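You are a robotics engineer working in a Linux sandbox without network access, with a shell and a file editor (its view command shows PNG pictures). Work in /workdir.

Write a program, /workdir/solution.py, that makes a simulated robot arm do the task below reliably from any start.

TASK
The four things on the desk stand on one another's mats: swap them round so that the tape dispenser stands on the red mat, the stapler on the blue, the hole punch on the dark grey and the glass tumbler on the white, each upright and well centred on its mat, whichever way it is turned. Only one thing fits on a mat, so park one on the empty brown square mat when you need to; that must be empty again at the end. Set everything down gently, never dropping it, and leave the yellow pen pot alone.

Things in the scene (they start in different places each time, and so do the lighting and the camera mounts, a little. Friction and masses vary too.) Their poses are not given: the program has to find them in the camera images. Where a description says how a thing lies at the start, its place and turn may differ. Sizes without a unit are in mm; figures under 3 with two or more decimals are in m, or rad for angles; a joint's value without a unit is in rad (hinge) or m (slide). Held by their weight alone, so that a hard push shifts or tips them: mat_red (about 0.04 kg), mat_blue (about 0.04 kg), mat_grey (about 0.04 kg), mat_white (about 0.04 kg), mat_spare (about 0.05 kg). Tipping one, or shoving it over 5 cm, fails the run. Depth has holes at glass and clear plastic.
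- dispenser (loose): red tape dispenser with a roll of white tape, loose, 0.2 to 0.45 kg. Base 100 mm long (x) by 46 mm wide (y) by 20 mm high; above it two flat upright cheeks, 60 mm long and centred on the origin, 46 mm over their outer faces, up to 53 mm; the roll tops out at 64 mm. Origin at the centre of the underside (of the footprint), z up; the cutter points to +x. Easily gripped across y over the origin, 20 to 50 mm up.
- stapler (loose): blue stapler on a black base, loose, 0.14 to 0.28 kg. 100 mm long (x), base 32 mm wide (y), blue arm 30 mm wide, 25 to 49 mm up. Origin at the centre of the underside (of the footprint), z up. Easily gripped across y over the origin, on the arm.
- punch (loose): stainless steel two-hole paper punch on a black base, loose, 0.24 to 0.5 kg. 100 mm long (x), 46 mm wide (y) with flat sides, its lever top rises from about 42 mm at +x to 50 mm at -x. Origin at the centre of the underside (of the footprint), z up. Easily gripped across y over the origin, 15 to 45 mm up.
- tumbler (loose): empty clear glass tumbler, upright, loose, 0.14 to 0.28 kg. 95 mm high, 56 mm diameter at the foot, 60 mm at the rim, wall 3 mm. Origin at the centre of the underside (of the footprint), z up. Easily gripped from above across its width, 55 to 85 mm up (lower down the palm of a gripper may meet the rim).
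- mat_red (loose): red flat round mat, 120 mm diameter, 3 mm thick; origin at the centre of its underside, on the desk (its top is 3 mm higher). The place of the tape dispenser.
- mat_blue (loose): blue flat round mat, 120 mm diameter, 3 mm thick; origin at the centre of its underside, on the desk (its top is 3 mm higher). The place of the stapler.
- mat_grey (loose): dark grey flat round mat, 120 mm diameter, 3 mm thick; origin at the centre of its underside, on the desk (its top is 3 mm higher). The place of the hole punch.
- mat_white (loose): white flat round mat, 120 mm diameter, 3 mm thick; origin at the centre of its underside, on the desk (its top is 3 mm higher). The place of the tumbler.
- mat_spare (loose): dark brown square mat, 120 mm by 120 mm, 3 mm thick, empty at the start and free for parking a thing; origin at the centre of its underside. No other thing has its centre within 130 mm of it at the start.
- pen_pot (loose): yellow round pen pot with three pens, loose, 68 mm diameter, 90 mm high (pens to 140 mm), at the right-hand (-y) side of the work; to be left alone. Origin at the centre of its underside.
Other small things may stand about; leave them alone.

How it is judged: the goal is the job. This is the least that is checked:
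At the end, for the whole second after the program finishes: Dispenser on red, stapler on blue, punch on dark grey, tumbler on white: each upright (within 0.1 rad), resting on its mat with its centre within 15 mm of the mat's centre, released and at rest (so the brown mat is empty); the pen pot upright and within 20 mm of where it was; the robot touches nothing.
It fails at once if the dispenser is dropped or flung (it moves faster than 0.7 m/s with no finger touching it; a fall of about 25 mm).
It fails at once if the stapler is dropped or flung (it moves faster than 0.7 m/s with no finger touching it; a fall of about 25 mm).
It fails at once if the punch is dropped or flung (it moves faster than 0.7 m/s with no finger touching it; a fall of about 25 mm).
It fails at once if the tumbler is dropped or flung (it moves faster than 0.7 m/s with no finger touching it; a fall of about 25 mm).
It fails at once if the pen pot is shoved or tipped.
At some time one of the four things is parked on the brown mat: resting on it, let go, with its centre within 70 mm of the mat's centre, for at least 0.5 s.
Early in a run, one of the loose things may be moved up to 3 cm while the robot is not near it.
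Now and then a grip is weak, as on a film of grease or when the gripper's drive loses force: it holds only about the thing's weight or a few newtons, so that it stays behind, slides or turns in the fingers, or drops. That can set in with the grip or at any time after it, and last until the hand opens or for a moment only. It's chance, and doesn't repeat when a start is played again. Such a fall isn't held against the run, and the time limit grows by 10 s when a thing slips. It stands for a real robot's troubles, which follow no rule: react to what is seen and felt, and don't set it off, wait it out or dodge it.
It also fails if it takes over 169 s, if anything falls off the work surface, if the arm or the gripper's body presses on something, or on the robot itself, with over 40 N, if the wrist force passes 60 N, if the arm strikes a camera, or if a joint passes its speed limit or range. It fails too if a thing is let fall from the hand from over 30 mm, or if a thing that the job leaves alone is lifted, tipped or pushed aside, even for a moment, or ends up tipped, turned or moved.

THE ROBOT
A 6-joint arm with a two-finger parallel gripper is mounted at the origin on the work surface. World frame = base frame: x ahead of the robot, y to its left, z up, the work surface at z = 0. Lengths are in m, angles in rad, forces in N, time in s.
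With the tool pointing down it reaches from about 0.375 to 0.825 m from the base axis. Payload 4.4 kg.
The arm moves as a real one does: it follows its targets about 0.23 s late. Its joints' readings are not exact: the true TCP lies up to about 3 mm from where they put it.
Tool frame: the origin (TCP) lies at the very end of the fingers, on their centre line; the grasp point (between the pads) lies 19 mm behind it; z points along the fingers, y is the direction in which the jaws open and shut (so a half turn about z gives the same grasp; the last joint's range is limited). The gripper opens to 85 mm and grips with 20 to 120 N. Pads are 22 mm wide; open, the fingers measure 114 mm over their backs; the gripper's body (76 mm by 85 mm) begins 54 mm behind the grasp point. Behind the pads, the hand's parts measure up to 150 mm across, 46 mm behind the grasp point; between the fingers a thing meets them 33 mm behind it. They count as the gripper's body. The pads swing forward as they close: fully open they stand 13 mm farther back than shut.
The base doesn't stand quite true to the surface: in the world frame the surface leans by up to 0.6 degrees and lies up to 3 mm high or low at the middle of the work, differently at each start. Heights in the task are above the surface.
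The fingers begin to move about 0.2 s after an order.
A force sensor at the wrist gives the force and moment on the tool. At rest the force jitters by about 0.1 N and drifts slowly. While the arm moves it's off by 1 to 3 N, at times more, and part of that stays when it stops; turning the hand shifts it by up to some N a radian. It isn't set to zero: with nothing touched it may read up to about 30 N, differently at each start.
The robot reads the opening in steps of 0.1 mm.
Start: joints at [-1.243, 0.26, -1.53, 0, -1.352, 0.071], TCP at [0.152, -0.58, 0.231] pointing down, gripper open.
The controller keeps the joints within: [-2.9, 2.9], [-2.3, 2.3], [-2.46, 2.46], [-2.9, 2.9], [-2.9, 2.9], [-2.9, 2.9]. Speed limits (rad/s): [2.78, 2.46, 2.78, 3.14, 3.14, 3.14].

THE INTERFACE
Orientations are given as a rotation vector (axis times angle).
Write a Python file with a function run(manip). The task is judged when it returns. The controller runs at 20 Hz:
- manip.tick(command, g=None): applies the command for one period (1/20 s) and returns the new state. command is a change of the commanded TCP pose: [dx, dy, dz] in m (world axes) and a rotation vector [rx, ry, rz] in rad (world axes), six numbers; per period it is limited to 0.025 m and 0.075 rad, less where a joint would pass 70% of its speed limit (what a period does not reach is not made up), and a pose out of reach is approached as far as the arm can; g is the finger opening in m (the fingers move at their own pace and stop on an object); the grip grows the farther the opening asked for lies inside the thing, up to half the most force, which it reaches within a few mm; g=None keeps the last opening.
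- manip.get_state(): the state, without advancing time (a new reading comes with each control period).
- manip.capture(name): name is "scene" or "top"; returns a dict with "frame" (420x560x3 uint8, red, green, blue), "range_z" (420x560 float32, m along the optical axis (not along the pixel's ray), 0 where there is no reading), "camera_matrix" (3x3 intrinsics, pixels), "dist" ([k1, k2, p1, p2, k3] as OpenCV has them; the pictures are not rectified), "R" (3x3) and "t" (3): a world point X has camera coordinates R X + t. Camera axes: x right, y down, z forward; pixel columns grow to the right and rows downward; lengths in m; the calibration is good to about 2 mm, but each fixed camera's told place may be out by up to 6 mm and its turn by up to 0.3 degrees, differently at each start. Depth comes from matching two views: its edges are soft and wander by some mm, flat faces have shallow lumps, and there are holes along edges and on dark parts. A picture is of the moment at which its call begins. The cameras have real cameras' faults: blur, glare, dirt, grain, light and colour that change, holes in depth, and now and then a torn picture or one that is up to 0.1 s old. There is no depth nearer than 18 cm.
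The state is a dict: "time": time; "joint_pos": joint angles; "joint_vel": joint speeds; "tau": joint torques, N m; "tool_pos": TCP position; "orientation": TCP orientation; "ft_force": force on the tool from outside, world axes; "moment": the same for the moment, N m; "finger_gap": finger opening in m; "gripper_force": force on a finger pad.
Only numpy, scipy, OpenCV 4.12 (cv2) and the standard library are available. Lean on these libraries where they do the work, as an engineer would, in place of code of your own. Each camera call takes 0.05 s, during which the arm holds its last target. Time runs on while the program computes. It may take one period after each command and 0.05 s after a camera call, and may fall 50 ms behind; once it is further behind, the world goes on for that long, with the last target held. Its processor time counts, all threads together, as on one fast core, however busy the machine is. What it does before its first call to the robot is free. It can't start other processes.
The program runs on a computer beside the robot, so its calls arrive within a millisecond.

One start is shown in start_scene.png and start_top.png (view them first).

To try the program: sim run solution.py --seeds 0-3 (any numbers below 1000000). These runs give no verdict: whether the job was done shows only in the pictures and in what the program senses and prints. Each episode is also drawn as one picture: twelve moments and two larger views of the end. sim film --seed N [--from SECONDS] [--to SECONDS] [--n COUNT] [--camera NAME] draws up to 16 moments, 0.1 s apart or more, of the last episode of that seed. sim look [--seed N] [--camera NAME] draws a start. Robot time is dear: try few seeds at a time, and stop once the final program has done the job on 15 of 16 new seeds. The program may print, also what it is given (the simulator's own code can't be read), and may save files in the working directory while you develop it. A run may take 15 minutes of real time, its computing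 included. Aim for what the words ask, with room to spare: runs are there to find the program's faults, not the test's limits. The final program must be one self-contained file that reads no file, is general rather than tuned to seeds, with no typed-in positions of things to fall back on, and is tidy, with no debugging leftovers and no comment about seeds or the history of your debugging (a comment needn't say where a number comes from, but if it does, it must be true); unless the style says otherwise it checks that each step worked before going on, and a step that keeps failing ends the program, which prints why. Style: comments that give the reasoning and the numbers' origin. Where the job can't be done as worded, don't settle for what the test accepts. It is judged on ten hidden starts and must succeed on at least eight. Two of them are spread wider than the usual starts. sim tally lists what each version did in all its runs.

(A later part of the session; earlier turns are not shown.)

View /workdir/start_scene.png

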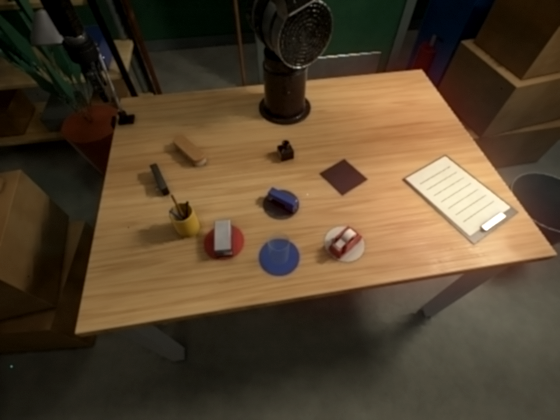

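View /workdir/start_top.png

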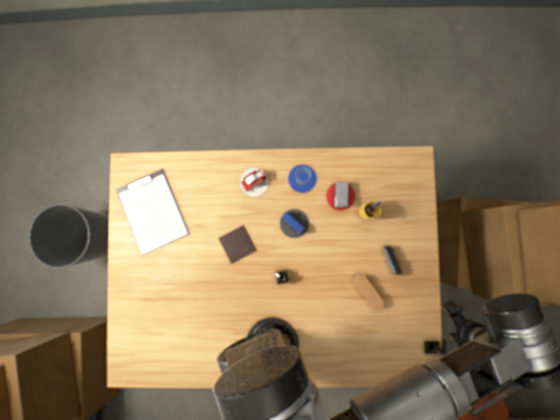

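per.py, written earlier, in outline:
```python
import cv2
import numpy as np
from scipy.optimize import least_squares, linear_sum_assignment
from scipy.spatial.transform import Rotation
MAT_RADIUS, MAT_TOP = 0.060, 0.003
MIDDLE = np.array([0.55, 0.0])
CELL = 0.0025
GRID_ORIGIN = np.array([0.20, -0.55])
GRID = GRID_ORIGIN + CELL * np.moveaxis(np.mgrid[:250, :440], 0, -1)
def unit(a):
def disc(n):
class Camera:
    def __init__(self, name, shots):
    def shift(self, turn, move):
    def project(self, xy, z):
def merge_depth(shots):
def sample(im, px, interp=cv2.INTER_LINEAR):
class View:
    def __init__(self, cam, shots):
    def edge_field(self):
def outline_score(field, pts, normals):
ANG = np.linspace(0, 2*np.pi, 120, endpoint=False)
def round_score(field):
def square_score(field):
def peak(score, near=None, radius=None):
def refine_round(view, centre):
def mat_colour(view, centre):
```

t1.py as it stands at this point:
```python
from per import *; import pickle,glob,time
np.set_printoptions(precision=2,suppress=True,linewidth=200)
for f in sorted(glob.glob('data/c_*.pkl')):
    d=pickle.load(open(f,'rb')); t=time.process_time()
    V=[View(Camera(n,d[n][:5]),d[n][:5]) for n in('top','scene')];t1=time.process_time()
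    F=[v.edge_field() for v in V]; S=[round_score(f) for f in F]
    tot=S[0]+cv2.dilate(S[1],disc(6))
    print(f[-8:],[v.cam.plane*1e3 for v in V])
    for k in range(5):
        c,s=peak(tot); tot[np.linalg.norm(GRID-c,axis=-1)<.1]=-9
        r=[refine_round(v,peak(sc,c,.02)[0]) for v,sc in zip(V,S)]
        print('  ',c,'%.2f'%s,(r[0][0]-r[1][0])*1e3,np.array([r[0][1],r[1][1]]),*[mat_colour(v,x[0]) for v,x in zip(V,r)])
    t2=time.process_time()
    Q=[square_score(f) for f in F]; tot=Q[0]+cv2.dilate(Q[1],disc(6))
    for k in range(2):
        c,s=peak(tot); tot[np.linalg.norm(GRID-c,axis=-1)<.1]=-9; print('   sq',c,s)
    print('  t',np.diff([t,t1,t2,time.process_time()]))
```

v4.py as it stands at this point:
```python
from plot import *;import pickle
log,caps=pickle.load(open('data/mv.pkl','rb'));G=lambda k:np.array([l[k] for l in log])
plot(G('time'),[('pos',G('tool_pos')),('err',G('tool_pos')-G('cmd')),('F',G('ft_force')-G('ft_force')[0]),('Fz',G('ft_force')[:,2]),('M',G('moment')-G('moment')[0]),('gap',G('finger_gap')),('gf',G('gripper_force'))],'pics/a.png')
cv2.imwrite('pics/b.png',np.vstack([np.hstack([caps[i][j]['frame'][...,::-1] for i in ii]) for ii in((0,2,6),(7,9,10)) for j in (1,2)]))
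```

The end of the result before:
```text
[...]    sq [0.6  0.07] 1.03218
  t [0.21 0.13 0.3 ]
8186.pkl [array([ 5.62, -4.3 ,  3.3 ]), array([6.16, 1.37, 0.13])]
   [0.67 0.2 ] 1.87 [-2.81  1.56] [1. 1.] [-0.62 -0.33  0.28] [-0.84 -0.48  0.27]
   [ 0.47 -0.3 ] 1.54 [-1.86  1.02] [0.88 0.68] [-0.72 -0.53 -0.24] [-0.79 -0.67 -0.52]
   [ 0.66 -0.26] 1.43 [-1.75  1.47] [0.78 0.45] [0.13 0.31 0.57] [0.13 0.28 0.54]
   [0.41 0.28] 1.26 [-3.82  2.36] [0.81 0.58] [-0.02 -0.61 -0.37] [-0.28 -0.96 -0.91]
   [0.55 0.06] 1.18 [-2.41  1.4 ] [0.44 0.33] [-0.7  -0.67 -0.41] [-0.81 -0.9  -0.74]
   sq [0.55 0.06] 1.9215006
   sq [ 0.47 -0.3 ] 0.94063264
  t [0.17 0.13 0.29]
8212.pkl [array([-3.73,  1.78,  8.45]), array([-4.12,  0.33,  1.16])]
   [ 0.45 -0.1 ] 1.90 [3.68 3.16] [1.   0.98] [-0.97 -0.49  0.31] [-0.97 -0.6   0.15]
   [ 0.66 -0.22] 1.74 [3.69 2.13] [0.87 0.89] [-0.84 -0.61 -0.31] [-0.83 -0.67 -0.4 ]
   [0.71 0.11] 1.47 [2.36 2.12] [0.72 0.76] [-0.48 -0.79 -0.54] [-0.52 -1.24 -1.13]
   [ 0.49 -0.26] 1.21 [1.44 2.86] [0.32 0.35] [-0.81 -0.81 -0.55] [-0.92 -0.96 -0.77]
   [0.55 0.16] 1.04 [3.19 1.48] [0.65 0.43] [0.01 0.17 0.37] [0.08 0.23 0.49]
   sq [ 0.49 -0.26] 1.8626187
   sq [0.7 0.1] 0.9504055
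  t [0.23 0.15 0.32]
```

```bash
cd /workdir; cat >> per.py <<'E'

SHAPES = {
    "dispenser": [(-50, 50, 23, 0, 20), (-30, 30, 23, 20, 53), (-20, 20, 10, 53, 59), (-11, 11, 10, 59, 64), (30, 50, 13, 20, 45)],
    "stapler": [(-50, 50, 16, 0, 10), (-50, 50, 15, 25, 47), (-50, -25, 15, 10, 25)],
    "punch": [(-50, 50, 23, 0, 12), (-50, 0, 23, 12, 48), (0, 50, 23, 12, 44)],
}

def render_boxes(boxes, eye, rays, pose):
    c, s = np.cos(pose[2]), np.sin(pose[2])
    Q = np.array([[c, -s, 0], [s, c, 0], [0, 0, 1]], np.float32)
    o = ((eye - [pose[0], pose[1], MAT_TOP]) @ Q * 1000).astype(np.float32)
    d = rays @ Q
    sx, sy = d[..., 0] / d[..., 2] + 1e-6, d[..., 1] / d[..., 2] + 1e-6
    out = np.zeros(rays.shape[:2], np.float32)
    for x0, x1, w, z0, z1 in boxes:
        a, b = o[2] + (x0 - o[0]) / sx, o[2] + (x1 - o[0]) / sx
        e, f = o[2] + (-w - o[1]) / sy, o[2] + (w - o[1]) / sy
        enter = np.minimum(np.minimum(np.maximum(a, b), np.maximum(e, f)), z1)
        leave = np.maximum(np.maximum(np.minimum(a, b), np.minimum(e, f)), z0)
        out = np.maximum(out, enter * (enter > leave))
    return out / 1000 + MAT_TOP

def render_glass(eye, rays, pose):
    slope = rays[..., :2] / rays[..., 2:]
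    foot = eye[:2] - pose[:2] + slope * (MAT_TOP - eye[2])
    z = np.clip(-(foot * slope).sum(-1) / ((slope ** 2).sum(-1) + 1e-9), 0, 0.095)
    meets = np.linalg.norm(foot + slope * z[..., None], axis=-1) < 0.028 + 0.002 * z / 0.095
    through = (np.linalg.norm(foot + slope * 0.095, axis=-1) < 0.027) & (np.linalg.norm(foot, axis=-1) < 0.025)
    return (meets & ~through).astype(np.float32)

def fit_thing(views, kind, pose, steps=5):
    glass = kind == "tumbler"
    windows = []
    for v in views:
        reach, top = (0.045, 0.10) if glass else (0.064, 0.06)
        px = v.cam.project(pose[:2] + reach * np.stack([unit(ANG)] * 2), np.array([[0], [top]])).reshape(-1, 2)
        c0, r0, w, h = cv2.boundingRect(px)
        win = np.s_[max(r0, 0):r0 + h, max(c0, 0):c0 + w]
        rays = cv2.resize(v.cam.rays[win], None, fx=2, fy=2)
        windows.append((v, win, rays))

    def images(p):
        for v, win, rays in windows:
            im = render_glass(v.cam.eye, rays, p) if glass else render_boxes(SHAPES[kind], v.cam.eye, rays, p)
            yield cv2.GaussianBlur(cv2.resize(im, None, fx=0.5, fy=0.5, interpolation=cv2.INTER_AREA), (0, 0), 0.8).ravel()
    model = lambda p: np.concatenate(list(images(p))) / (1 if glass else 0.045)
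    if glass:
        seen = np.concatenate([cv2.GaussianBlur(v.hole[w].astype(np.float32), (0, 0), 0.8).ravel() for v, w, _ in windows])
        valid = np.concatenate([~v.hidden[w].ravel() for v, w, _ in windows])
    else:
        seen = np.concatenate([v.height[w].ravel() for v, w, _ in windows]) / 0.045
        valid = np.concatenate([~(v.hidden[w] | v.hole[w]).ravel() for v, w, _ in windows])
    probes = np.diag([0.002, 0.002, 0.05])[:2 if glass else 3]
    pose = np.array(pose, float)
    for _ in range(steps):
        error = seen - model(pose)
        J = np.stack([(model(pose + d) - model(pose - d)) / 2 for d in probes], 1)
        w = valid / (1 + (error / 0.5) ** 2)
        step = np.linalg.solve(J.T @ (J * w[:, None]) + 0.02 * np.eye(len(probes)), J.T @ (w * error))
        pose += np.clip(step, -3, 3) @ probes
        if abs(step).max() < 0.15:
            break
    m = model(pose)
    body = valid & (m > 0.1)
    return pose, float(np.sqrt(np.mean((seen - m)[body] ** 2))) if body.sum() > 60 else 1.0

def height_map(view):
    ok = ~view.hole & ~view.hidden
    ij = np.round((view.xy[ok] - GRID_ORIGIN) / CELL).astype(int)
    inside = ((ij >= 0) & (ij < GRID.shape[:2])).all(1)
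    out = np.zeros(GRID.shape[:2], np.float32)
    np.maximum.at(out, tuple(ij[inside].T), view.height[ok][inside])
    return cv2.medianBlur(cv2.morphologyEx(out, cv2.MORPH_CLOSE, np.ones((3, 3))), 3)

def search_box(hm, kind, near, radius):
    n = 26; k = int(radius / CELL) + n
    i, j = np.round((near - GRID_ORIGIN) / CELL).astype(int)
    patch = cv2.getRectSubPix(np.minimum(hm, 0.08), (2*k+1, 2*k+1), (float(j), float(i)))
    off = CELL * 1000 * np.moveaxis(np.mgrid[-n:n+1, -n:n+1], 0, -1)
    best = (np.inf, None)
    for yaw in np.arange(0, 2*np.pi, np.pi/12):
        x, y = off @ unit(yaw), off @ unit(yaw + np.pi/2)
        t = np.max([z1 * ((x > x0) & (x < x1) & (abs(y) < w)) for x0, x1, w, z0, z1 in SHAPES[kind]], 0).astype(np.float32) / 1000 + MAT_TOP
        mask = ((abs(x) < 58) & (abs(y) < 35)).astype(np.float32)
        cost = cv2.matchTemplate(patch, t, cv2.TM_SQDIFF, mask=mask) / ((t * mask) ** 2).sum()
        lo, _, (b, a), _ = cv2.minMaxLoc(cost)
        if lo < best[0]:
            best = (lo, np.r_[GRID_ORIGIN + CELL * np.array([i + a + n - k, j + b + n - k]), yaw])
    return best

def body_colour(views, pose):
    u, v = np.meshgrid(np.linspace(-0.04, 0.04, 17), np.linspace(-0.018, 0.018, 9))
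    xy = pose[:2] + u[..., None] * unit(pose[2]) + v[..., None] * unit(pose[2] + np.pi/2)
    out = []
    for view in views:
        desk = np.median(sample(view.colour, view.cam.project(pose[:2] + 0.08 * unit(ANG)[None], 0))[0], 0)
        c = sample(view.colour, view.cam.project(xy, 0.048)).reshape(-1, 3) - desk
        out += [np.percentile(c[:, 0] - c[:, 1], 75), np.median(c[:, 2] - c[:, 0])]
    return np.array(out)
E
cat > t2.py <<'E'
from per import *; import pickle,glob,time
np.set_printoptions(precision=2,suppress=True,linewidth=200)
acc={k:[] for k in SHAPES}
for f in sorted(glob.glob('data/c_*.pkl')):
    d=pickle.load(open(f,'rb')); t=time.process_time()
    V=[View(Camera(n,d[n][:5]),d[n][:5]) for n in('top','scene')];t1=time.process_time()
    F=[v.edge_field() for v in V]; S=[round_score(f) for f in F]
    tot=S[0]+cv2.dilate(S[1],disc(6))
    Q=[square_score(f) for f in F]; c,_=peak(Q[0]+cv2.dilate(Q[1],disc(6)))
    M=[]
    for k in range(5):
        tot[np.linalg.norm(GRID-c,axis=-1)<.1]=-9;c,s=peak(tot)
        M.append([refine_round(v,peak(sc,c,.02)[0])[0] for v,sc in zip(V,S)])
    M=np.array(M[:4]);print(f[-8:],'5th',s)
    hm=height_map(V[0])
    for m in M:
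        t=time.process_time()
        R={k:search_box(hm,k,m[0],.04) for k in SHAPES};t1=time.process_time()
        Fi={k:fit_thing(V[:1],k,R[k][1]) for k in SHAPES};Fi['tumbler']=fit_thing(V[:1],'tumbler',np.r_[m[0],0])
        k=min(Fi,key=lambda k:Fi[k][1]);p=Fi[k][0];p2,e2=fit_thing(V[1:],k,p+np.r_[m[1]-m[0],0])
        print('  %10s'%k,np.array([R[k][0] for k in R]),np.array([Fi[k][1] for k in Fi]),'%.2f'%e2,(p[:2]-m[0])*1e3,(p2[:2]-m[1]-p[:2]+m[0])*1e3,'%.1f'%np.degrees(p2[2]-p[2]),body_colour(V,p),'%.2f %.2f'%(t1-t,time.process_time()-t1))
        if k in acc:
            for v,q in zip(V,(p,p2)):
                o=v.xy-q[:2];ok=(np.linalg.norm(o,axis=-1)<.075)&~v.hole;o=o[ok]
                acc[k].append((v.cam.name,np.c_[o@unit(q[2]),o@unit(q[2]+np.pi/2),v.height[ok]-.003]))
ims=[]
for k in acc:
  row=[]
  for n in('top','scene'):
    P=np.vstack([a for nn,a in acc[k] if nn==n])
    for sel,ax in((abs(P[:,1])<.008,0),((abs(P[:,0])<.02),1)):
        im=np.full((400,600,3),255,np.uint8)
        for g in range(-70,80,10): cv2.line(im,(300+g*4,0),(300+g*4,400),(200,200,200) if g%50 else (255,0,0));cv2.line(im,(0,340-g*4),(600,340-g*4),(200,200,200) if g%50 else (255,0,0))
        for q in P[sel]: cv2.circle(im,(int(300+q[ax]*4000),int(340-q[2]*4000)),1,(0,0,0))
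        row.append(cv2.resize(im,None,fx=.8,fy=.8,interpolation=cv2.INTER_AREA))
  ims.append(np.hstack(row))
cv2.imwrite('pics/a.png',np.vstack(ims))
E
OMP_NUM_THREADS=1 python3 t2.py
```

View /workdir/pics/a.png

```text
3708.pkl 5th 0.6423582
     tumbler [0.91 0.9  0.91] [0.85 0.75 0.81 0.13] 0.04 [-12.19   1.99] [-1.65  0.63] 0.0 [-0.27  1.07 -0.06  0.73] 0.08 0.03
   dispenser [0.08 0.36 0.16] [0.12 0.38 0.29 0.72] 0.12 [-3.04 -1.4 ] [-0.67  0.06] 3.9 [0.49 0.19 0.42 0.07] 0.08 0.03
     stapler [0.23 0.11 0.21] [0.41 0.09 0.37 0.71] 0.16 [-2.56  1.37] [3.66 1.66] -3.8 [-0.18  1.07  0.    0.77] 0.08 0.03
       punch [0.15 0.29 0.11] [0.25 0.32 0.13 0.79] 0.19 [ 1.2  -3.22] [-2.84 -0.21] -3.1 [-0.14  0.41  0.06  0.17] 0.08 0.03
3858.pkl 5th 0.6430304
     tumbler [0.91 0.9  0.91] [0.87 0.81 0.83 0.15] 0.06 [0.68 6.65] [-1.33 -0.82] 0.0 [ 0.82 -0.47  0.59 -0.2 ] 0.08 0.05
       punch [0.13 0.35 0.1 ] [0.23 0.34 0.16 0.68] 0.12 [ 0.66 -1.81] [-2.23 -0.21] 1.4 [-0.21  0.55 -0.2   0.5 ] 0.08 0.02
   dispenser [0.09 0.34 0.17] [0.16 0.37 0.29 0.77] 0.10 [5.42 2.11] [-1.5   1.54] -2.0 [ 0.41  0.19  0.63 -0.32] 0.08 0.02
     stapler [0.21 0.15 0.21] [0.44 0.11 0.37 0.72] 0.19 [0.93 0.33] [1.42 0.11] -1.0 [-0.28  1.34 -0.05  0.79] 0.08 0.02
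4018.pkl 5th 0.5551503
     tumbler [0.88 0.86 0.86] [0.85 0.69 0.74 0.11] 0.08 [ 2.32 -1.49] [-1.24  0.23] 0.0 [ 0.67 -0.19  0.57 -0.3 ] 0.08 0.03
     stapler [0.27 0.13 0.28] [0.47 0.15 0.44 0.7 ] 0.15 [0.5  0.83] [ 4.5  -0.82] 2.9 [-0.41  1.23 -0.35  1.12] 0.09 0.03
       punch [0.15 0.32 0.12] [0.26 0.3  0.11 0.76] 0.15 [ 1.18 -1.03] [-1.65  0.62] -3.4 [-0.17  0.4  -0.15  0.37] 0.09 0.02
   dispenser [0.08 0.35 0.18] [0.12 0.39 0.29 0.6 ] 0.13 [8.72 0.13] [1.14 0.41] -0.4 [0.28 0.2  0.3  0.13] 0.09 0.03
4183.pkl 5th 0.657556
     tumbler [0.9  0.88 0.9 ] [0.8  0.76 0.81 0.1 ] 0.06 [5.32 0.78] [-1.16  0.55] 0.0 [ 0.82 -0.39  0.33 -0.03] 0.08 0.03
       punch [0.14 0.24 0.1 ] [0.25 0.34 0.13 0.75] 0.15 [2.36 3.93] [0.34 1.6 ] -3.4 [-0.19  0.49 -0.06  0.32] 0.08 0.03
   dispenser [0.09 0.26 0.15] [0.17 0.34 0.27 0.66] 0.14 [2.85 6.09] [-2.52  0.47] -0.7 [0.54 0.14 0.11 0.05] 0.09 0.03
     stapler [0.27 0.13 0.28] [0.42 0.1  0.4  0.57] 0.17 [-0.67 -2.05] [ 2.46 -2.45] -2.1 [-0.26  1.2  -0.07  0.65] 0.07 0.02
7816.pkl 5th 0.6174998
     tumbler [0.9  0.87 0.89] [0.77 0.73 0.78 0.09] 0.05 [-0.06  8.06] [-1.99  0.86] 0.0 [-0.33  1.09 -0.11  0.79] 0.07 0.03
   dispenser [0.09 0.32 0.16] [0.17 0.37 0.27 0.61] 0.19 [ 1.78 -5.85] [ 0.48 -0.7 ] -5.4 [0.51 0.3  0.24 0.25] 0.07 0.02
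     stapler [0.26 0.11 0.27] [0.45 0.14 0.43 0.74] 0.14 [-0.61  4.1 ] [ 1.79 -0.43] 0.7 [-0.26  1.23 -0.28  1.15] 0.08 0.02
       punch [0.13 0.34 0.08] [0.24 0.35 0.13 0.69] 0.17 [-1.21 -3.35] [-3.98 -0.24] 3.0 [-0.21  0.51 -0.15  0.47] 0.07 0.02
7851.pkl 5th 0.629297
     tumbler [0.91 0.88 0.9 ] [0.88 0.79 0.84 0.11] 0.04 [4.97 8.91] [-2.18 -0.6 ] 0.0 [-0.42  1.25 -0.09  0.6 ] 0.08 0.03
   dispenser [0.07 0.34 0.14] [0.12 0.38 0.27 0.61] 0.15 [-3.46 -0.57] [-0.62  0.32] -3.7 [0.52 0.16 0.21 0.07] 0.07 0.02
       punch [0.12 0.27 0.09] [0.24 0.34 0.14 0.72] 0.15 [-0.33 -2.59] [-0.    0.95] -0.7 [-0.17  0.49 -0.15  0.43] 0.08 0.02
     stapler [0.26 0.1  0.25] [0.42 0.13 0.39 0.79] 0.14 [-6.12  0.54] [-1.15 -3.09] 2.8 [-0.25  1.21 -0.08  0.37] 0.08 0.02
7931.pkl 5th 0.5949615
     tumbler [0.92 0.9  0.91] [0.87 0.73 0.8  0.09] 0.08 [0.67 8.13] [-1.65  0.66] 0.0 [-0.39  1.12 -0.36  1.05] 0.08 0.04
   dispenser [0.09 0.35 0.17] [0.15 0.34 0.29 0.77] 0.15 [-3.7   0.51] [-0.06  0.12] 1.7 [0.48 0.25 0.24 0.21] 0.09 0.03
       punch [0.13 0.36 0.07] [0.28 0.38 0.1  0.56] 0.16 [3.77 4.11] [-2.2  -0.78] 4.8 [-0.18  0.55 -0.12  0.49] 0.08 0.02
     stapler [0.27 0.12 0.28] [0.42 0.13 0.4  0.64] 0.12 [ 5.75 -1.68] [ 3.1  -0.95] 1.3 [-0.25  1.08 -0.27  1.07] 0.10 0.03
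7986.pkl 5th 0.6678742
     tumbler [0.91 0.9  0.91] [0.9  0.8  0.83 0.11] 0.05 [10.68  7.07] [-1.62  0.64] 0.0 [ 0.55 -0.2   0.58 -0.25] 0.09 0.04
       punch [0.12 0.28 0.08] [0.26 0.35 0.11 0.5 ] 0.13 [-3.39 -0.75] [-0.84 -1.04] 0.0 [-0.13  0.42 -0.12  0.44] 0.08 0.01
     stapler [0.27 0.13 0.27] [0.45 0.13 0.41 0.67] 0.16 [ 5.47 -5.03] [0.5  0.09] -2.2 [-0.3   1.16 -0.34  1.21] 0.10 0.03
   dispenser [0.09 0.3  0.17] [0.16 0.36 0.29 0.67] 0.13 [-4.9   1.36] [-0.56  1.82] -2.4 [0.29 0.2  0.45 0.11] 0.07 0.03
7775.pkl 5th 0.5614318
     tumbler [0.89 0.86 0.89] [0.78 0.76 0.8  0.09] 0.05 [1.79 4.44] [-1.79  0.48] 0.0 [ 0.85 -0.38  0.58 -0.35] 0.07 0.03
     stapler [0.27 0.1  0.28] [0.44 0.11 0.41 0.55] 0.15 [-2.07 -5.2 ] [2.26 0.29] -1.2 [-0.29  1.23 -0.16  0.97] 0.07 0.02
       punch [0.13 0.29 0.08] [0.27 0.33 0.13 0.66] 0.16 [-2.72 -0.52] [-0.99 -0.87] 3.0 [-0.23  0.6  -0.15  0.46] 0.07 0.02
   dispenser [0.08 0.37 0.18] [0.14 0.41 0.33 0.76] 0.16 [0.17 1.34] [ 0.23 -1.39] 1.8 [0.38 0.27 0.23 0.09] 0.08 0.02
7925.pkl 5th 0.5562268
     tumbler [0.92 0.9  0.92] [0.82 0.79 0.81 0.14] 0.05 [-3.53 -3.4 ] [-2.11 -0.21] 0.0 [-0.22  0.83 -0.19  1.01] 0.08 0.04
     stapler [0.28 0.13 0.27] [0.48 0.15 0.43 0.78] 0.16 [9.06 2.38] [ 3.49 -4.47] -0.4 [-0.12  0.62 -0.29  1.07] 0.09 0.02
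       punch [0.14 0.28 0.11] [0.25 0.33 0.13 0.69] 0.16 [-0.79  1.33] [-5.96  1.33] -7.2 [-0.17  0.46 -0.2   0.53] 0.09 0.02
   dispenser [0.11 0.29 0.18] [0.17 0.35 0.29 0.56] 0.13 [-0.04 -0.46] [4.69 1.26] -0.2 [0.31 0.14 0.25 0.31] 0.09 0.03
7946.pkl 5th 0.5831174
     tumbler [0.9  0.88 0.9 ] [0.86 0.76 0.81 0.13] 0.07 [0.33 8.9 ] [-1.78  0.07] 0.0 [-0.44  1.34 -0.16  1.09] 0.08 0.03
   dispenser [0.09 0.35 0.17] [0.18 0.39 0.3  0.53] 0.17 [-1.77  6.26] [ 0.58 -1.32] 5.1 [0.48 0.2  0.13 0.14] 0.09 0.03
       punch [0.12 0.37 0.08] [0.25 0.29 0.1  0.75] 0.14 [-4.9  -0.03] [-1.44  0.87] -2.0 [-0.15  0.47 -0.14  0.43] 0.09 0.02
     stapler [0.28 0.14 0.29] [0.42 0.14 0.4  0.71] 0.13 [-2.58 -0.05] [ 1.22 -2.13] -0.0 [-0.21  1.15 -0.22  1.06] 0.09 0.03
8032.pkl 5th 0.49731
     tumbler [0.9  0.88 0.9 ] [0.87 0.79 0.83 0.11] 0.04 [-3.9   4.52] [-1.2 -1. ] 0.0 [-0.14  0.43 -0.06  0.89] 0.08 0.04
   dispenser [0.07 0.39 0.16] [0.11 0.4  0.28 0.68] 0.14 [-1.82  0.73] [ 0.93 -2.54] 1.5 [0.2  0.07 0.11 0.13] 0.08 0.02
       punch [0.13 0.27 0.09] [0.26 0.33 0.1  0.52] 0.14 [-2.41 -2.85] [-1.4  -2.24] 0.9 [-0.08  0.25 -0.15  0.45] 0.08 0.02
     stapler [0.26 0.14 0.26] [0.44 0.11 0.4  0.65] 0.16 [3.8  2.78] [1.24 0.59] 1.3 [-0.14  0.76 -0.35  1.27] 0.09 0.02
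7544.pkl 5th 0.63005346
     tumbler [0.93 0.91 0.92] [0.83 0.72 0.8  0.1 ] 0.07 [-3.58  6.8 ] [-1.39  0.37] 0.0 [-0.39  1.16 -0.21  0.85] 0.08 0.04
     stapler [0.21 0.09 0.22] [0.35 0.14 0.35 0.49] 0.12 [-3.13 -1.75] [ 2.81 -2.14] -4.5 [-0.23  1.16 -0.21  0.97] 0.10 0.03
       punch [0.12 0.37 0.09] [0.24 0.34 0.16 0.66] 0.12 [ 0.46 -5.25] [-2.73 -0.08] 1.3 [-0.23  0.48 -0.19  0.46] 0.08 0.03
   dispenser [0.08 0.29 0.17] [0.15 0.35 0.3  0.77] 0.10 [-5.22  6.91] [ 0.02 -1.47] 0.6 [0.42 0.22 0.08 0.16] 0.10 0.03
8161.pkl 5th 0.62123936
     tumbler [0.9  0.88 0.89] [0.85 0.79 0.82 0.12] 0.05 [-5.45 -4.23] [-0.81  1.48] 0.0 [ 0.74 -0.4   0.43 -0.01] 0.08 0.03
       punch [0.12 0.27 0.1 ] [0.26 0.28 0.17 0.7 ] 0.17 [-2.95 -3.12] [-0.48 -0.83] 2.8 [-0.17  0.43 -0.17  0.41] 0.08 0.02
   dispenser [0.07 0.31 0.17] [0.13 0.36 0.3  0.62] 0.16 [-2.72  0.59] [ 1.99 -0.1 ] 1.3 [0.36 0.25 0.23 0.25] 0.08 0.02
     stapler [0.27 0.1  0.27] [0.44 0.14 0.42 0.73] 0.13 [-2.59  3.44] [2.95 1.35] -0.8 [-0.32  1.19 -0.11  0.8 ] 0.08 0.02
8186.pkl 5th 0.6744327
     tumbler [0.92 0.9  0.91] [0.78 0.74 0.76 0.09] 0.04 [ 5.63 -1.23] [-1.26  0.55] 0.0 [-0.27  0.83 -0.29  1.11] 0.08 0.04
     stapler [0.26 0.15 0.26] [0.42 0.11 0.38 0.69] 0.12 [ 0.04 -2.25] [0.62 1.82] -0.7 [-0.39  1.35 -0.27  1.21] 0.09 0.03
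   dispenser [0.09 0.42 0.18] [0.12 0.4  0.29 0.72] 0.12 [-2.56  4.95] [-0.66  0.06] 1.0 [0.37 0.27 0.37 0.23] 0.09 0.02
       punch [0.12 0.3  0.08] [0.24 0.31 0.14 0.77] 0.22 [2.82 5.33] [-2.71  1.46] -0.1 [-0.17  0.44 -0.07  0.36] 0.08 0.02
8212.pkl 5th 0.6708226
     tumbler [0.89 0.87 0.88] [0.87 0.76 0.82 0.19] 0.07 [5.08 0.12] [-0.81  1.17] 0.0 [-0.44  1.27 -0.28  1.07] 0.09 0.03
     stapler [0.26 0.1  0.26] [0.43 0.15 0.39 0.69] 0.14 [5.16 2.92] [ 0.09 -0.9 ] -1.8 [-0.37  1.33 -0.39  1.19] 0.09 0.02
       punch [0.11 0.34 0.09] [0.21 0.3  0.21 0.75] 0.15 [-1.65  0.78] [-4.45  0.84] 1.1 [-0.19  0.4  -0.13  0.43] 0.09 0.03
   dispenser [0.08 0.31 0.15] [0.17 0.35 0.28 0.73] 0.12 [-4.59  3.64] [-1.   -2.21] 1.3 [ 0.16  0.19  0.47 -0.04] 0.09 0.02
```

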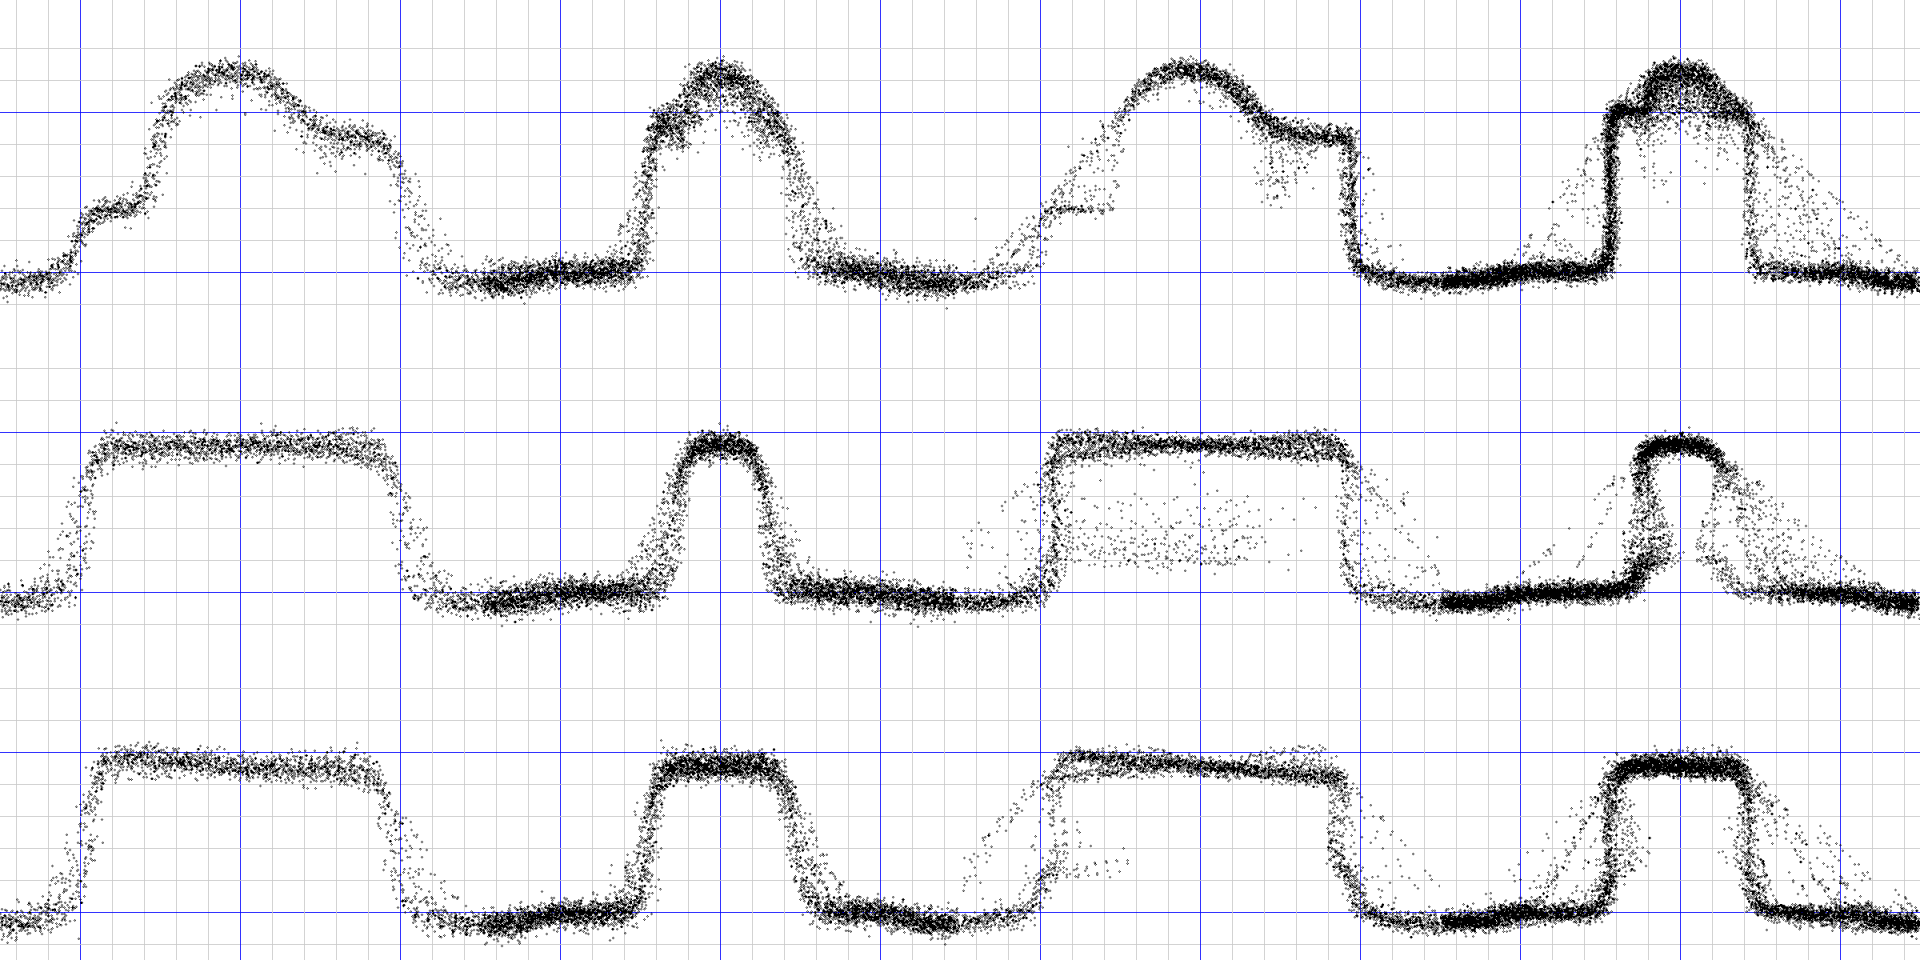

